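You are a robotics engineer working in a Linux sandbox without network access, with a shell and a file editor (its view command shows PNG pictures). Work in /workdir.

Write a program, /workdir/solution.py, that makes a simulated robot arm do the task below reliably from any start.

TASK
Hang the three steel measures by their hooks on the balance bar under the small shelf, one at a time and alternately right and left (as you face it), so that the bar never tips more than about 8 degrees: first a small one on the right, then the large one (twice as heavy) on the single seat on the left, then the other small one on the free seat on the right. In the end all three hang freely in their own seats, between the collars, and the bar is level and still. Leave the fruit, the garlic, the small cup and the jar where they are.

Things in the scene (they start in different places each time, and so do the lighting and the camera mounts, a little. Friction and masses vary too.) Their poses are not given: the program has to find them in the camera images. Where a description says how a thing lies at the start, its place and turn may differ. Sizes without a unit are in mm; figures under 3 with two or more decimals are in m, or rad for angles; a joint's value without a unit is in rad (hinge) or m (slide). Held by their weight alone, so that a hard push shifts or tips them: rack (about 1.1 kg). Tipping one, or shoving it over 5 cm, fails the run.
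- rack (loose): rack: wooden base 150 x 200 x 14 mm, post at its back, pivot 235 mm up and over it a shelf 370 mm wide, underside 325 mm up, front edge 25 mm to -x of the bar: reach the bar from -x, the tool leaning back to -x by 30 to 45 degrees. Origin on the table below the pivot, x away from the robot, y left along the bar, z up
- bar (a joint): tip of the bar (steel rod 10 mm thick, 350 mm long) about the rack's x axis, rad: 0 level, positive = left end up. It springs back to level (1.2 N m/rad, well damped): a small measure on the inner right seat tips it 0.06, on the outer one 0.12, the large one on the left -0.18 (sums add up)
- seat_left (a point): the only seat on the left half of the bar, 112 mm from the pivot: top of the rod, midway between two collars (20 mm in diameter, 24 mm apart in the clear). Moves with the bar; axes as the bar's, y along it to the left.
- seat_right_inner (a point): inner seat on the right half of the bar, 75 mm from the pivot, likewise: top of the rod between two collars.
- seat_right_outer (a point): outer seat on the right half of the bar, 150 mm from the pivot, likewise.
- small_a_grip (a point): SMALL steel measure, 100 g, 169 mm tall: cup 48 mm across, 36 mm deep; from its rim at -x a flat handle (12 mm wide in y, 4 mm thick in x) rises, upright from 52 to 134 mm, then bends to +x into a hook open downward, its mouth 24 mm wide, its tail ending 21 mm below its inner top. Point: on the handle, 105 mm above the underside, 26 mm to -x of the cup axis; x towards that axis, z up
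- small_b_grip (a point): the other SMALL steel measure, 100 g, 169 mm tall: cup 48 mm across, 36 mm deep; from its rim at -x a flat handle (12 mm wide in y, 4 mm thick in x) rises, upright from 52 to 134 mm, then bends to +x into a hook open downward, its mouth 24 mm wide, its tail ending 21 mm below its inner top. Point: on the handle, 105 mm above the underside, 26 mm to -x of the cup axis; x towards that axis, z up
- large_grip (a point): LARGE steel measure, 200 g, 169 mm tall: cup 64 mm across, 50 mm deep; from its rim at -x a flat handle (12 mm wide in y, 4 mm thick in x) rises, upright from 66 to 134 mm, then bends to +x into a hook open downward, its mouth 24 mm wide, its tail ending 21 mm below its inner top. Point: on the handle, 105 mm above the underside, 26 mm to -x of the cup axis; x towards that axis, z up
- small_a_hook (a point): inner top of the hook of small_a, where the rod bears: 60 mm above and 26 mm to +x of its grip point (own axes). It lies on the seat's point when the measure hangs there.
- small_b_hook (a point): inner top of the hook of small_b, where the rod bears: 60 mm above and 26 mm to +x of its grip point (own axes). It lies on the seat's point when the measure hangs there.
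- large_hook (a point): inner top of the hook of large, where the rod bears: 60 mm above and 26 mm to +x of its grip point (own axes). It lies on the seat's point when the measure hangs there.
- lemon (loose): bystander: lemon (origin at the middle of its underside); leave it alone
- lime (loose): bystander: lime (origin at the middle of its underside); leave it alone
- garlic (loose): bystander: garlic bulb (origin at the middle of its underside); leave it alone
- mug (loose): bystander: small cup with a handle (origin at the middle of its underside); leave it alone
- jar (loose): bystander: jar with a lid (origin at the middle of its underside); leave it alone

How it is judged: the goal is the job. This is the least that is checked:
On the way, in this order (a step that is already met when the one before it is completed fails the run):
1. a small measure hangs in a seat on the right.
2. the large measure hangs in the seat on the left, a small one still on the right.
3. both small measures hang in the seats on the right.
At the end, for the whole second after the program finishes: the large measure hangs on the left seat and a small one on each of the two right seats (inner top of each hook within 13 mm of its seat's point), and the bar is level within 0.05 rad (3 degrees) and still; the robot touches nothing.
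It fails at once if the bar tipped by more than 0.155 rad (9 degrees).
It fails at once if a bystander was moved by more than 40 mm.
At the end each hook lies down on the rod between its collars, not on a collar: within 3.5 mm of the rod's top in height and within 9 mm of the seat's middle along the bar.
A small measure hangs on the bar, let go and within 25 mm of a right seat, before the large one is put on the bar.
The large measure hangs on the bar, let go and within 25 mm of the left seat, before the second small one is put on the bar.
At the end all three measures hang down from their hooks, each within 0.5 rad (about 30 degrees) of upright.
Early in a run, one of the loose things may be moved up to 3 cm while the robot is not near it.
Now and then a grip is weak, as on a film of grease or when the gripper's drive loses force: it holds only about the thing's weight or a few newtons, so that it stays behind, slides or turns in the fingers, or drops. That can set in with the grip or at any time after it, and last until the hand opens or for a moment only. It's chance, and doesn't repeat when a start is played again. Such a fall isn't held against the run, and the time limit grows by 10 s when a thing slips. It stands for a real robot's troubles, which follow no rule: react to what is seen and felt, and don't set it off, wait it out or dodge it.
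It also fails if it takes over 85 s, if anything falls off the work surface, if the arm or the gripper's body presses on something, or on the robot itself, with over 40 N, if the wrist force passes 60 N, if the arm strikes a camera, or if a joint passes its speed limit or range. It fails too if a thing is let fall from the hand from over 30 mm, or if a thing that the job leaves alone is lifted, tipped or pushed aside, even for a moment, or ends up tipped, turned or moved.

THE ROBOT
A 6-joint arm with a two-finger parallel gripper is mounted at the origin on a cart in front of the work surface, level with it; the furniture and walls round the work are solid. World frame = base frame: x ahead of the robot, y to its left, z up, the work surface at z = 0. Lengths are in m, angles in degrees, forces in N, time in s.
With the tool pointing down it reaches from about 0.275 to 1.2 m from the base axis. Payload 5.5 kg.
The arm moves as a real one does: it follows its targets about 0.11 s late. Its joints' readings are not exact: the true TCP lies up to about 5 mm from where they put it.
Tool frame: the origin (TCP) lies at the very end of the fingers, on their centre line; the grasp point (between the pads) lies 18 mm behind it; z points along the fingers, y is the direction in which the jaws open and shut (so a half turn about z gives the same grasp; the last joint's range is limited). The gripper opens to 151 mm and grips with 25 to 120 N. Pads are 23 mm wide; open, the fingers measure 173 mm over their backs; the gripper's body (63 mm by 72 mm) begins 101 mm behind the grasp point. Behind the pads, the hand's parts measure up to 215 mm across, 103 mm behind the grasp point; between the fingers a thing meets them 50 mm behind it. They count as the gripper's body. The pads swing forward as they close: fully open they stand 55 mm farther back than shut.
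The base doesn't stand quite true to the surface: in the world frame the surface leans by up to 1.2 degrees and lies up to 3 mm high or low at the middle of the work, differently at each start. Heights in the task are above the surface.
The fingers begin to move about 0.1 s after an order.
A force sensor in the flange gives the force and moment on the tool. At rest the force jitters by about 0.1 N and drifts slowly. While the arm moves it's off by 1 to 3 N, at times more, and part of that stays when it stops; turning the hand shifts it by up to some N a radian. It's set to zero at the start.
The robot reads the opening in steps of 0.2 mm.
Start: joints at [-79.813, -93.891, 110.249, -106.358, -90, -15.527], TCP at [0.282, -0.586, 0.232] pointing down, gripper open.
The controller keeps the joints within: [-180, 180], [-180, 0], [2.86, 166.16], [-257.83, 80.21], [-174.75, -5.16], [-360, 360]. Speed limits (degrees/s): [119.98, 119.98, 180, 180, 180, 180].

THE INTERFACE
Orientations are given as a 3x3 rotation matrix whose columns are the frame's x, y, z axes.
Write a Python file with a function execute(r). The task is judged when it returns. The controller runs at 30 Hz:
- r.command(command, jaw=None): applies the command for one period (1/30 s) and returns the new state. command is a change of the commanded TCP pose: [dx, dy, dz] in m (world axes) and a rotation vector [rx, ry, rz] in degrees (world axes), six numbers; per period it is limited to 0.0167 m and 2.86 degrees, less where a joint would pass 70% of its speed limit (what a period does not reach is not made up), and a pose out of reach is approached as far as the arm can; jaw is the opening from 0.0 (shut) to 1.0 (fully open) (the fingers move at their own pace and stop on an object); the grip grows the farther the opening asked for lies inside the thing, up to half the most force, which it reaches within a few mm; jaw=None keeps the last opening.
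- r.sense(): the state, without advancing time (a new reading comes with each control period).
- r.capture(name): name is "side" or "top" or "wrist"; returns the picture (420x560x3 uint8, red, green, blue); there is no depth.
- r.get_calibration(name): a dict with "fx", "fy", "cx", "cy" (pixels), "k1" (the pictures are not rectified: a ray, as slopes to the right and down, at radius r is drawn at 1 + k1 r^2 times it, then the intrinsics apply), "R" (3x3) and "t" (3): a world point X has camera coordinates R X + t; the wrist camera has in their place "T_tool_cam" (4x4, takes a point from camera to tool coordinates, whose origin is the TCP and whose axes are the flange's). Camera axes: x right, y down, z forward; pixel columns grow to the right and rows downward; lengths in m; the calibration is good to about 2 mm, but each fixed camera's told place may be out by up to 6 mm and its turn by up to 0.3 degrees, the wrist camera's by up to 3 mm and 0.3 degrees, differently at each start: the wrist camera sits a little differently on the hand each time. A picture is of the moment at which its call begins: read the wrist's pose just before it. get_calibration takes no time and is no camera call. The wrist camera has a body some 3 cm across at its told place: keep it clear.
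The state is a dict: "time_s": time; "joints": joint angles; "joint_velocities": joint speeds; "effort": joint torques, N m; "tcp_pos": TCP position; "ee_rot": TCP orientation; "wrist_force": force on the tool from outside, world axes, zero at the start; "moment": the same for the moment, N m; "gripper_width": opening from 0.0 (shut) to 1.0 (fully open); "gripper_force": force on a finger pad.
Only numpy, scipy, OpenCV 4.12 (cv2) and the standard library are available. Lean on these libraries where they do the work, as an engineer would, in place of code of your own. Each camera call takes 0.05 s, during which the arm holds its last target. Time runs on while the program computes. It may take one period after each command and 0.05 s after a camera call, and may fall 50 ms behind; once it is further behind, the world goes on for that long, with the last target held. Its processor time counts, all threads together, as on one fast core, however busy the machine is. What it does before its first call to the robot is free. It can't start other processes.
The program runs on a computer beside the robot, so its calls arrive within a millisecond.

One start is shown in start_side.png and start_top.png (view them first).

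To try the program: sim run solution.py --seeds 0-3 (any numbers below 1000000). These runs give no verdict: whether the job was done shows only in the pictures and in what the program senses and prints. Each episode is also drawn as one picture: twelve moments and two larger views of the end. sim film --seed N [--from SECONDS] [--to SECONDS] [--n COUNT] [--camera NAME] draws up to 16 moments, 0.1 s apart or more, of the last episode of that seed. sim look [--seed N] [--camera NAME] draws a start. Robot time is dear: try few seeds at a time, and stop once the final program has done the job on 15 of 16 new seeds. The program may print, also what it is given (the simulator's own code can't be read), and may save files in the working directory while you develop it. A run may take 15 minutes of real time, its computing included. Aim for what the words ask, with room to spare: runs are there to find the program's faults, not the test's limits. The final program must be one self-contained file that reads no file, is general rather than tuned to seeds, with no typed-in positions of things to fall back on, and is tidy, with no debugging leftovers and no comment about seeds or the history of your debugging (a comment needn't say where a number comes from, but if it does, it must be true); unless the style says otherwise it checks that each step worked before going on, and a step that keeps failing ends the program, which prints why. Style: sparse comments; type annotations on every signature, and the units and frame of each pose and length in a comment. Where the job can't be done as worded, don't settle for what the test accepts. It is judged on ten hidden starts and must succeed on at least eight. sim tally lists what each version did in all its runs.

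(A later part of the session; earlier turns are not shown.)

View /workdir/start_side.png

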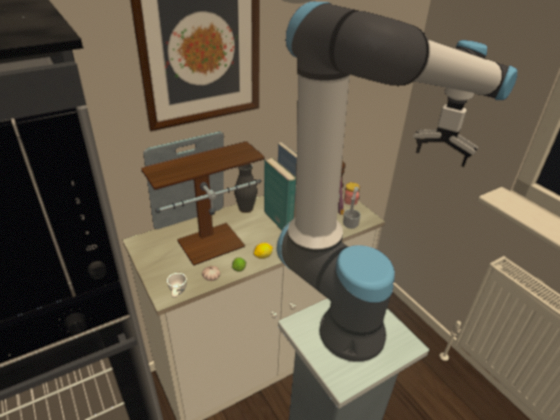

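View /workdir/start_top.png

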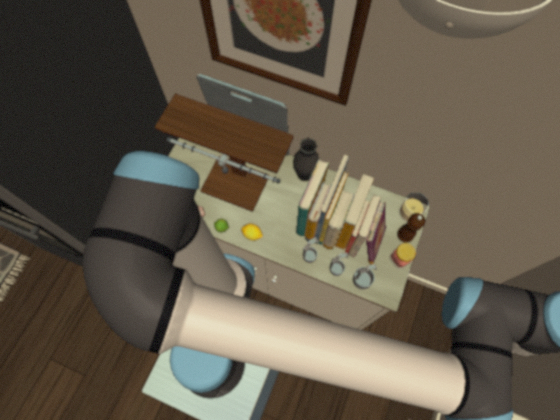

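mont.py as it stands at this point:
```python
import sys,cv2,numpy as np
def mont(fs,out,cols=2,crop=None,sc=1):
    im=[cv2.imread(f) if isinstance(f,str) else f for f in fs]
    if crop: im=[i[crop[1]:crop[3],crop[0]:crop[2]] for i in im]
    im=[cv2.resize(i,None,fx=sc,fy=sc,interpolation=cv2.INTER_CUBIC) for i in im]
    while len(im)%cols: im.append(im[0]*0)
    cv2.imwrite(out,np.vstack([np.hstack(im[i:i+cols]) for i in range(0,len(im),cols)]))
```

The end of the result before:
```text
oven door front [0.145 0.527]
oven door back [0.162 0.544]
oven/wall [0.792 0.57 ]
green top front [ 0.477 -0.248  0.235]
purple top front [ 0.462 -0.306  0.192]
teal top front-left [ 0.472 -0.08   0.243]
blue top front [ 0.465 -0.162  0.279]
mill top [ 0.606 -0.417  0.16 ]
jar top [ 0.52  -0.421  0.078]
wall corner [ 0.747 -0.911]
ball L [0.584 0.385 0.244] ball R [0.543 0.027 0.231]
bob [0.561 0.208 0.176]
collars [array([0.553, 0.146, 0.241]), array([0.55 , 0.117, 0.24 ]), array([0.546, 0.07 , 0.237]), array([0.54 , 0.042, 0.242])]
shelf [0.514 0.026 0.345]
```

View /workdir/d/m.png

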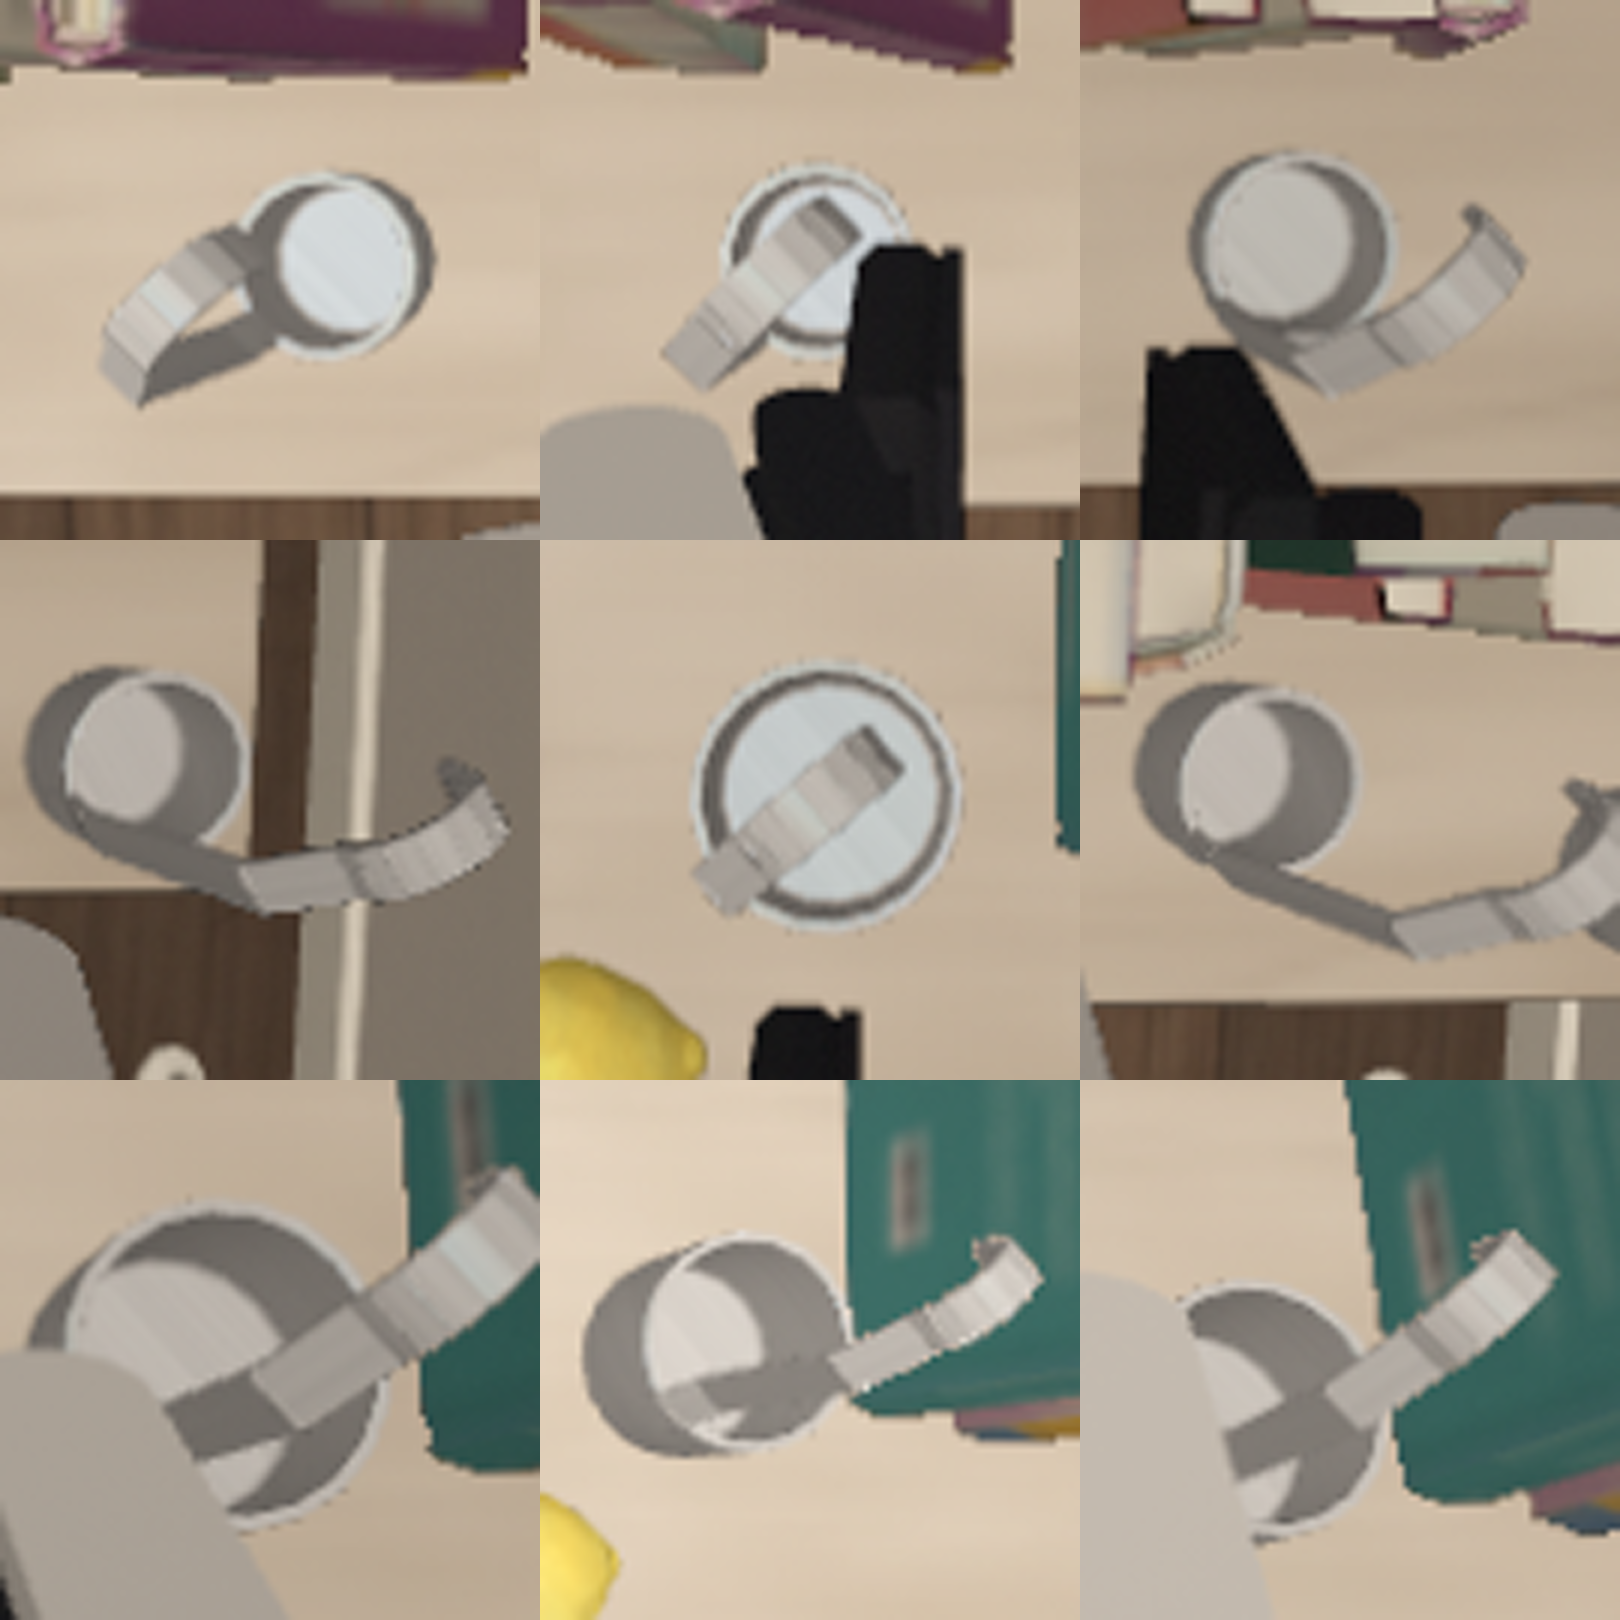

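```bash
cd /workdir; cat > p2b.py <<'E'
def execute(r):
    a=Arm(r); a.shot('top'); a.shot('side')
    def go(*x,jaw=None):
        a.movej(tool(*x),jaw);a.wait(6);a.shot()
    go((.37,-.46,.30),0,10)
    go((.37,-.30,.30),-15,10)
    go((.37,-.12,.30),-15,10)
    go((.38,.04,.30),-15,15)
    go((.43,.2,.33),0,35)
    a.shot('top');a.shot('side')
    pickle.dump(a.shots,open('d/sv_%d.pk'%int(r.get_calibration('top')['t'][0]*-1e6),'wb'))
    print(int(r.get_calibration('top')['t'][0]*-1e6))
E
cat arm.py p2b.py > p2.py; sim run p2.py --seeds 2-7; python3 -c "
import pickle,glob;from mont import *
w=[]
for f in sorted(glob.glob('d/sv_*.pk')):
  s=pickle.load(open(f,'rb'));w+=[x['im'][:330,:,::-1] for x in s if x['name']=='wrist']
mont(w,'d/m.png',5,None,.72)"
```

View /workdir/d/m.png

```text
seed 2: ran (8.28 s)
  peaks (forces smoothed over 0.04 s; joint_speed as a share of its limit): {'wrist_N': 1.73, 'joint_speed': 0.4}
  printed:
    200770
seed 3: ran (8.28 s)
  peaks (forces smoothed over 0.04 s; joint_speed as a share of its limit): {'wrist_N': 1.71, 'joint_speed': 0.4}
  printed:
    217616
seed 4: ran (8.28 s)
  peaks (forces smoothed over 0.04 s; joint_speed as a share of its limit): {'wrist_N': 1.72, 'joint_speed': 0.4}
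  printed:
    202455
seed 5: ran (8.28 s)
  peaks (forces smoothed over 0.04 s; joint_speed as a share of its limit): {'wrist_N': 1.71, 'joint_speed': 0.4}
  printed:
    199155
seed 6: ran (8.28 s)
  peaks (forces smoothed over 0.04 s; joint_speed as a share of its limit): {'wrist_N': 1.74, 'joint_speed': 0.4}
  printed:
    234956
seed 7: ran (8.28 s)
  peaks (forces smoothed over 0.04 s; joint_speed as a share of its limit): {'wrist_N': 1.71, 'joint_speed': 0.4}
  printed:
    202889
seed 2 drawn, picture: /workdir/pics/film_8_2.png
seed 3 drawn, picture: /workdir/pics/film_8_3.png
seed 4 drawn, picture: /workdir/pics/film_8_4.png
seed 5 drawn, picture: /workdir/pics/film_8_5.png
seed 6 drawn, picture: /workdir/pics/film_8_6.png
seed 7 drawn, picture: /workdir/pics/film_8_7.png
6 run
```

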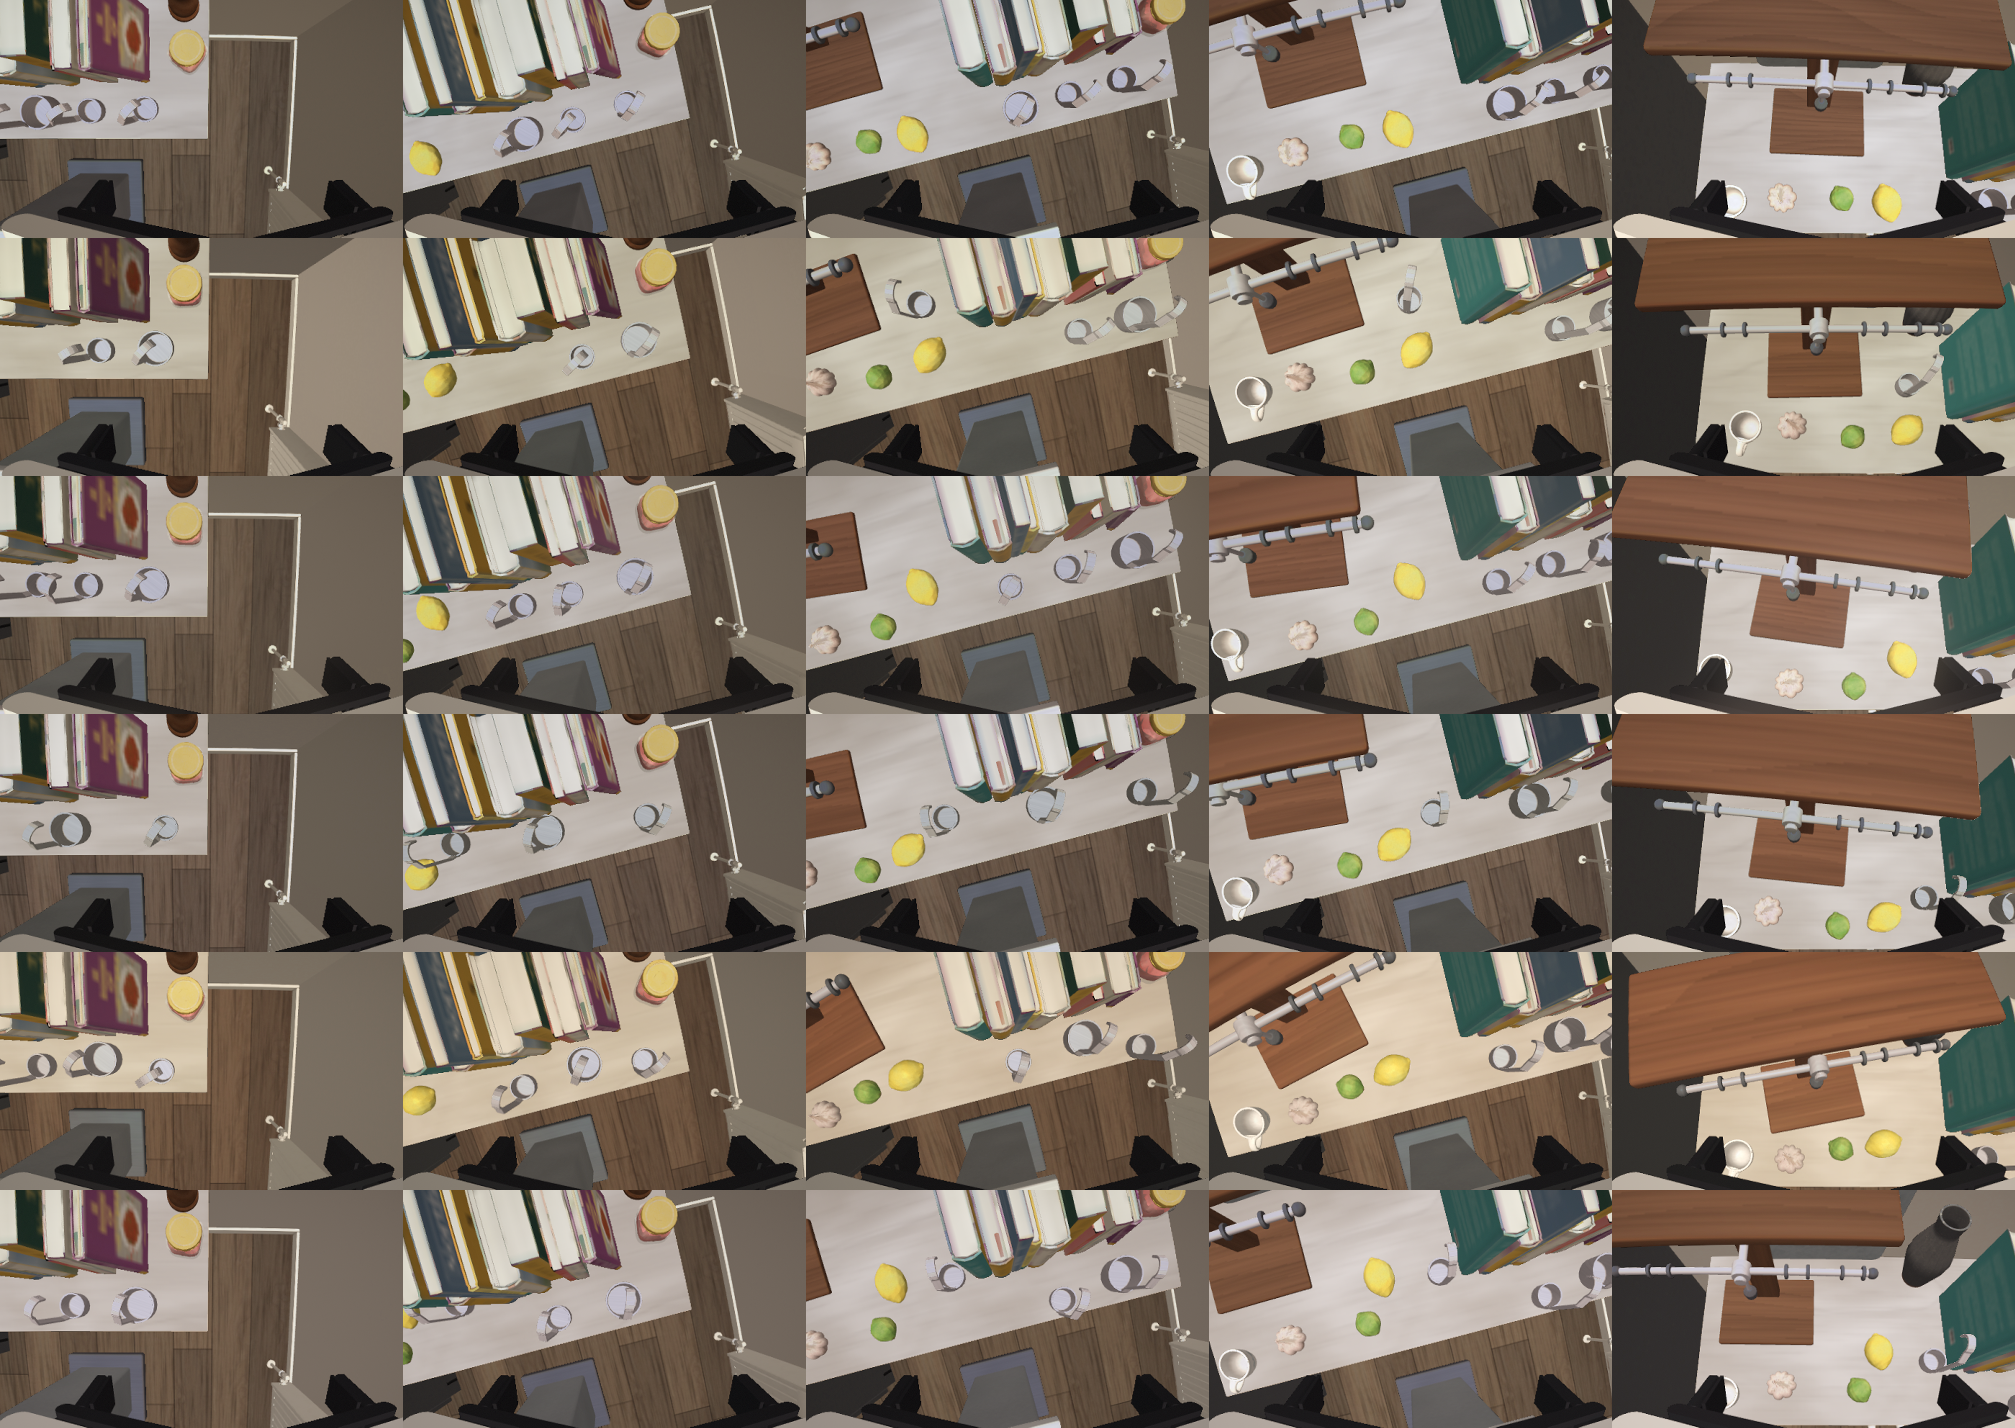

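```bash
cd /workdir; cat > s_head.py <<'E'
"""Hang three steel measures on a balance bar: small right, large left, small right.

Things are found by fitting 3-D edge models to wrist-camera pictures. Lengths are in m and
angles in rad throughout; a pose is a 4x4 matrix, in the world frame unless said otherwise.
"""
from __future__ import annotations

from dataclasses import dataclass
from itertools import product
from typing import Any, Callable

import cv2
import numpy as np
from scipy.ndimage import gaussian_filter1d, maximum_filter
from scipy.optimize import least_squares
from scipy.spatial.transform import Rotation

cv2.setNumThreads(1)
Array = np.ndarray
Edges = tuple[Array, Array]  # points (m) and unit tangents, in a thing's own frame


class Failure(Exception):
    """A step that did not work."""


def pose(xyz: Any = (0, 0, 0), yaw: float = 0.0, pitch: float = 0.0, roll: float = 0.0) -> Array:
    out = np.eye(4)
    out[:3, :3] = Rotation.from_euler("ZYX", (yaw, pitch, roll)).as_matrix()
    out[:3, 3] = xyz
    return out


def apply(frame: Array, points: Any) -> Array:
    return np.asarray(points) @ frame[:3, :3].T + frame[:3, 3]


def heading(frame: Array) -> float:
    """Yaw (rad, world) of a frame whose y axis is about level."""
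    return float(np.arctan2(-frame[0, 1], frame[1, 1]))


def unit(v: Array) -> Array:
    return v / np.maximum(np.linalg.norm(v, axis=-1, keepdims=True), 1e-12)


E
cat > s_vis.py <<'E'
# ---------------------------------------------------------------- shapes

def circle(radius: float, z: float, count: int) -> Edges:
    a = (np.arange(count) + 0.5) * 2 * np.pi / count
    return (np.c_[radius * np.cos(a), radius * np.sin(a), np.full(count, z)],
            np.c_[-np.sin(a), np.cos(a), np.zeros(count)])


def line(a: Array, b: Array, spacing: float) -> Edges:
    count = max(1, round(float(np.linalg.norm(b - a)) / spacing))
    return a + np.outer((np.arange(count) + 0.5) / count, b - a), np.tile(unit(b - a), (count, 1))


def join(parts: list[Edges]) -> Edges:
    return np.vstack([p for p, _ in parts]), np.vstack([t for _, t in parts])


class MeasureShape:
    """Own frame (m): origin under the cup's axis, z up, the handle at -x."""

    def __init__(self, name: str, radius: float, depth: float) -> None:
        self.name, self.radius, self.depth = name, radius, depth
        arc = [(-0.014 * np.cos(a), 0.153 + 0.014 * np.sin(a)) for a in np.linspace(0, np.pi, 9)]
        spine = np.array([(0.001 - radius, depth - 0.002), (-0.026, depth + 0.016), (-0.026, 0.134),
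                          *arc, (0.014, 0.144)])
        self.spine = np.insert(spine, 1, 0.0, axis=1)
        along = np.diff(self.spine, axis=0)
        side = np.array([0.0, 1.0, 0.0])
        outward = np.cross(unit(along), side)
        self.box_axes = np.stack([unit(along), np.tile(side, (len(along), 1)), outward], 1)
        self.box_centres = self.spine[:-1] + along / 2
        self.box_halves = np.c_[np.linalg.norm(along, axis=1) / 2, np.tile((0.006, 0.002), (len(along), 1))]
        parts = [circle(radius, depth, 48), circle(radius - 0.002, depth, 32),
                 circle(radius, 0.0, 32), circle(radius - 0.002, 0.003, 32)]
        for a, b, n in zip(self.spine, self.spine[1:], outward):
            for offset in product((-0.006, 0.006), (-0.002, 0.002)):
                shift = offset[0] * side + offset[1] * n
                parts.append(line(a + shift, b + shift, 0.005 if b[2] < 0.14 else 0.0028))
        for corner in ((-0.028, 0, 0.1345), (0.016, 0, 0.144), (0.012, 0, 0.144)):
            parts.append(line(corner - 0.005 * side, corner + 0.005 * side, 0.0025))
        self.fixed = join(parts)

    def rim(self, eye: Array) -> Edges:
        return circle(self.radius - 0.001, self.depth, 24)

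    def edges(self, eye: Array) -> Edges:
        """The edges in sight from eye (m, own frame)."""
        across = unit(np.array([-eye[1], eye[0], 0.0])) * self.radius
        parts = [self.fixed]
        if np.hypot(eye[0], eye[1]) > 2 * self.radius:
            parts += [line(s * across, s * across + (0, 0, self.depth), 0.005) for s in (-1, 1)]
        brow = np.arctan2(eye[2] - 0.153, eye[0]) - np.pi / 2
        if 0 < brow < np.pi / 2:
            top = np.array([0.016 * np.cos(brow), 0, 0.153 + 0.016 * np.sin(brow)])
            parts.append(line(top - (0, 0.005, 0), top + (0, 0.005, 0), 0.0025))
        points, tangents = join(parts)
        rays = unit(eye - points)
        start = np.einsum("bij,nbj->nbi", self.box_axes, points[:, None] - self.box_centres)
        slope = np.einsum("bij,nj->nbi", self.box_axes, rays) + 1e-12
        half = self.box_halves - 1e-4
        t0, t1 = (-half - start) / slope, (half - start) / slope
        enter, leave = np.minimum(t0, t1).max(2), np.maximum(t0, t1).min(2)
        hidden = ((enter < leave) & (leave > 0)).any(1)
        a, b = (rays[:, :2] ** 2).sum(1) + 1e-12, (rays[:, :2] * points[:, :2]).sum(1)
        square = b * b - a * ((points[:, :2] ** 2).sum(1) - (self.radius - 0.001) ** 2)
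        for sign in (-1, 1):
            t = (sign * np.sqrt(np.abs(square)) - b) / a
            z = points[:, 2] + t * rays[:, 2]
            hidden |= (square > 0) & (t > 0) & (z > 0) & (z < self.depth)
        return points[~hidden], tangents[~hidden]


SMALL, LARGE = MeasureShape("small", 0.024, 0.036), MeasureShape("large", 0.032, 0.050)
GRIP = np.array([-0.026, 0.0, 0.105])  # m, measure frame
HOOK = np.array([0.0, 0.0, 0.165])  # m, measure frame
PIVOT_HEIGHT, ROD_RADIUS = 0.235, 0.005  # m
LEFT, RIGHT_INNER, RIGHT_OUTER = 0.112, -0.075, -0.150  # seats: m along the bar's y
COLLARS = np.add.outer((LEFT, RIGHT_INNER, RIGHT_OUTER), (-0.014, 0.014)).ravel()  # m, likewise


def bar_edges(eye: Array) -> Edges:
    """The bar's outline from eye (m, bar frame: origin at the pivot, y along the rod)."""
    toward = unit(eye * (1, 0, 1))
    across = np.cross((0, 1, 0), toward)
    ys = np.arange(-0.168, 0.169, 0.006)
    ys = ys[(np.abs(ys[:, None] - COLLARS).min(1) > 0.006) & (np.abs(ys) > 0.022)]
    parts = [(np.outer(ys, (0, 1, 0)) + s * ROD_RADIUS * across, np.tile((0.0, 1.0, 0.0), (len(ys), 1)))
             for s in (-1, 1)]
    a = np.linspace(-1.2, 1.2, 7)[:, None]
    ring, tangent = np.cos(a) * toward + np.sin(a) * across, np.cos(a) * across - np.sin(a) * toward
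    for y, face in product(COLLARS, (-0.002, 0.002)):
        facing = face * (eye[1] - y) > 0
        parts.append((0.010 * ring + (0, y + face, 0), tangent))
        if facing:
            parts.append((ROD_RADIUS * ring[2:5] + (0, y + face, 0), tangent[2:5]))
        parts.append((np.sign(face) * 0.010 * across[None] + (0, y, 0), np.array([[0.0, 1.0, 0.0]])))
    for y in (-0.178, 0.178):
        centre = np.array([0.0, y, 0.0])
        axes = np.array([across, unit(np.cross(eye - centre, across)), toward])
        points, tangents = circle(0.009, 0.0, 12)
        parts.append((centre + points @ axes, tangents @ axes))
    return join(parts)


# ---------------------------------------------------------------- vision

Outline = Callable[[Array], Edges]
HAND_ROW, FINGER_ROW = 242, 205  # picture rows (px) below which the hand, or its black tips, show


class View:
    """A wrist picture with the tool pose (world) at which it was taken."""

    def __init__(self, picture: Array, calibration: dict[str, Any], tool: Array) -> None:
        self.tool = tool
        self.camera = tool @ calibration["T_tool_cam"]
        self.to_camera = np.linalg.inv(self.camera)
        self.focal = np.array([calibration["fx"], calibration["fy"]])
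        self.centre = np.array([calibration["cx"], calibration["cy"]])
        self.k1 = calibration["k1"]
        self.image = cv2.GaussianBlur(picture.astype(np.float32), (0, 0), 0.6)
        hand = np.zeros(picture.shape[:2], np.uint8)
        hand[FINGER_ROW:] = picture[FINGER_ROW:].max(2) < 42
        hand[HAND_ROW:] = 1
        hand[[0, -1]] = hand[:, [0, -1]] = 1
        self.clear = cv2.dilate(hand, np.ones((5, 5), np.uint8)) == 0
        gx, gy = (cv2.Sobel(self.image, cv2.CV_32F, i, 1 - i, scale=0.125) for i in (1, 0))
        xx, yy, xy = (cv2.GaussianBlur(cv2.transform(m, np.ones((1, 3))), (0, 0), 1.6)
                      for m in (gx * gx, gy * gy, gx * gy))
        # Edge direction as a doubled angle, its length saturating with contrast.
        self.flow = np.dstack([yy - xx, -2 * xy]) * (self.clear / (xx + yy + 12))[..., None]

    def project(self, points: Array) -> Array:
        """World points (m) to pixels."""
        local = apply(self.to_camera, points)
        slopes = local[..., :2] / np.maximum(local[..., 2:], 1e-3)
        square = np.minimum(slopes[..., :1] ** 2 + slopes[..., 1:] ** 2, 2.0)
        return slopes * (1 + self.k1 * square) * self.focal + self.centre

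    def index(self, pixels: Array) -> tuple[Array, Array]:
        rows, columns = self.clear.shape
        return (np.clip(pixels[..., 1] + 0.5, 0, rows - 1).astype(int),
                np.clip(pixels[..., 0] + 0.5, 0, columns - 1).astype(int))

    def outline(self, shape: Outline, frame: Array) -> Edges:
        return shape(apply(np.linalg.inv(frame), self.camera[:3, 3]))

    def draw(self, points: Array, tangents: Array) -> tuple[Array, Array]:
        """World edge points (m) to pixels and unit directions in the picture."""
        pixels = self.project(points)
        return pixels, unit(self.project(points + 1e-4 * tangents) - pixels)

    def snap(self, pixels: Array, normals: Array, reach: int) -> tuple[Array, Array]:
        """Offset (px) along each normal to the likeliest edge, and whether there is one."""
        steps = np.arange(-reach - 1.0, reach + 1.1, 0.5)
        grid = (pixels[:, None] + steps[:, None] * normals[:, None]).astype(np.float32)
        strip = cv2.remap(self.image, grid, None, cv2.INTER_LINEAR, borderMode=cv2.BORDER_REPLICATE)
        slope = np.linalg.norm(strip[:, 2:] - strip[:, :-2], axis=2)
        before, here, after = slope[:, :-2], slope[:, 1:-1], slope[:, 2:]
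        merit = (here >= before) * (here > after) * (here > 4) * here / (here + 10)
        merit = merit * np.exp(-0.5 * (steps[2:-2] / (0.7 * reach)) ** 2)
        best = np.arange(len(pixels)), merit.argmax(1)
        nudge = 0.25 * (after - before)[best] / np.maximum((2 * here - before - after)[best], 1e-3)
        return steps[2:-2][best[1]] + nudge, merit[best] > 0


def match_map(views: list[View], shape: Outline, frame: Array, shifts: Array, most: int = 90) -> Array:
    """Edge agreement (-1 to 1) of a shape at frame moved by each of shifts (m, world)."""
    total, seen, count = np.zeros(len(shifts)), np.zeros(len(shifts)), 0
    for view in views:
        points, tangents = view.outline(shape, frame)
        keep = np.linspace(0, len(points) - 1, min(most, len(points))).astype(int)
        points = apply(frame, points[keep])
        dx, dy = view.draw(points, tangents[keep] @ frame[:3, :3].T)[1].T
        at = view.index(view.project(points + shifts[:, None]))
        total += np.einsum("snk,nk->s", view.flow[at], np.c_[dx * dx - dy * dy, 2 * dx * dy])
        seen += view.clear[at].sum(1)
        count = max(count, len(points))
    return total / (seen + 0.3 * count)


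def grid(xs: Array, ys: Array) -> Array:
    return np.stack(np.meshgrid(xs, ys, [0.0], indexing="ij"), -1).reshape(-1, 3)


def search(views: list[View], shape: Outline, frame: Array, reach: tuple[float, float], step: float,
           turns: Array) -> Array:
    """The best pose within reach (m, world x and y) of frame, turned about the vertical by turns."""
    shifts = grid(*(np.arange(-r, r + 1e-9, step) for r in reach))
    frames = [pose(frame[:3, 3], turn) @ pose(-frame[:3, 3]) @ frame for turn in turns]
    scores = np.array([match_map(views, shape, f, shifts) for f in frames])
    turn, shift = np.unravel_index(scores.argmax(), scores.shape)
    return pose(shifts[shift]) @ frames[turn]


def nudged(frame: Array, change: Array) -> Array:
    """frame moved by change: a shift (m) and a rotation vector (rad) in its own axes."""
    step = np.eye(4)
    step[:3, :3], step[:3, 3] = cv2.Rodrigues(change[3:])[0], change[:3]
    return frame @ step


def fit(views: list[View], shape: Outline, frame: Array, spread: Any,
        reaches: tuple[int, ...] = (5, 3, 2, 2)) -> tuple[Array, float]:
    """Refine a pose, trusted to spread (as in nudged); also the share of edges found in place."""
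    spread, change, share = np.asarray(spread, float), np.zeros(6), 0.0
    for reach in reaches:
        now, pairs, count = nudged(frame, change * spread), [], 0
        for view in views:
            points, tangents = view.outline(shape, now)
            pixels, directions = view.draw(apply(now, points), tangents @ now[:3, :3].T)
            clear = view.clear[view.index(pixels)]
            if clear.any():
                normals = directions[clear] @ np.array([[0.0, 1.0], [-1.0, 0.0]])
                offsets, found = view.snap(pixels[clear], normals, reach)
                targets = (pixels[clear] * normals).sum(1) + offsets
                pairs.append((view, points[clear][found], normals[found], targets[found]))
                count += len(found)
        if count < 30:
            return frame, 0.0

        def misses(x: Array) -> Array:
            moved = nudged(frame, x * spread)
            return np.concatenate([(v.project(apply(moved, p)) * n).sum(1) - t for v, p, n, t in pairs])

        def residuals(x: Array, scale: float = 0.3 * reach) -> Array:
            miss = misses(x)
            return np.r_[np.sign(miss) * scale * np.sqrt(np.log1p((miss / scale) ** 2)), 1.5 * x]

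        change = least_squares(residuals, change, xtol=1e-2, ftol=1e-3, max_nfev=6, method="lm").x
        share = float((np.abs(misses(change)) < 0.8).sum() / count)
    return nudged(frame, change * spread), share


E
cat > t2.py <<'E'
exec(open('s_head.py').read()+open('s_vis.py').read())
import pickle,glob,time;from mont import *
np.set_printoptions(precision=4,suppress=True,linewidth=200)
def ov(v,shape,F,size=110,sc=5,c=None):
    p,t=v.outline(shape,F);px=v.project(apply(F,p))
    c=((px.min(0)+px.max(0))/2 if c is None else v.project(apply(F,c))).astype(int);o=c-size//2
    im=cv2.warpAffine(v.image[:,:,::-1].astype('u1'),np.array([[sc,0,-o[0]*sc],[0,sc,-o[1]*sc]],float),(size*sc,size*sc),flags=cv2.INTER_CUBIC)
    for q in px: cv2.circle(im,tuple(((q-o)*sc).round().astype(int).tolist()),1,(0,0,255),-1)
    return im
def load(f): return [View(x['im'],x['cal'],x['T']) for x in pickle.load(open(f,'rb')) if x['name']=='wrist']
if __name__=='__main__':
  V=load('d/p1.pk');out=[]
  for sh,xy,vs in ((SMALL,(.425,-.3),[0,2,3]),(LARGE,(.49,-.005),[3,5,7])):
    vs=[V[i] for i in vs]
    t=time.time();F=search(vs,sh.edges,pose((*xy,0),-.8),(.02,.02),.003,np.linspace(-.4,.4,7));t1=time.time()
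    F,s=fit(vs,sh.edges,F,(.01,.01,.005,.02,.02,.2));print(F[:3,3],heading(F),F[:3,2],s,t1-t,time.time()-t1)
    out+=[ov(v,sh.edges,F) for v in vs]
  vs=V[4:7];F=search(vs[:1],bar_edges,pose((.56,.22,.235)),(.07,.1),.004,np.linspace(-.3,.3,21))
  F,s=fit(vs,bar_edges,F,(.01,.01,.01,.02,.001,.05));print(F[:3,3],heading(F),F[2,1],s)
  out+=[ov(V[5],bar_edges,F,c=(0,-.16,0)),ov(V[5],bar_edges,F,c=(0,-.07,0)),ov(V[6],bar_edges,F,c=(0,.145,0))]
  mont(out,'d/m.png',3)
E
python3 t2.py
```

View /workdir/d/m.png

```text
[ 0.4162 -0.3016 -0.0007] -0.8200782087606926 [ 0.0135 -0.0141  0.9998] 0.5561224489795918 0.039820194244384766 0.02902364730834961
[ 0.4871 -0.0206 -0.0064] -0.9761481189212244 [-0.0076 -0.0044  1.    ] 0.49295774647887325 0.03867959976196289 0.028167247772216797
[0.5626 0.2057 0.2366] -0.14276642120634053 -0.020530032328803516 0.4839924670433145
```

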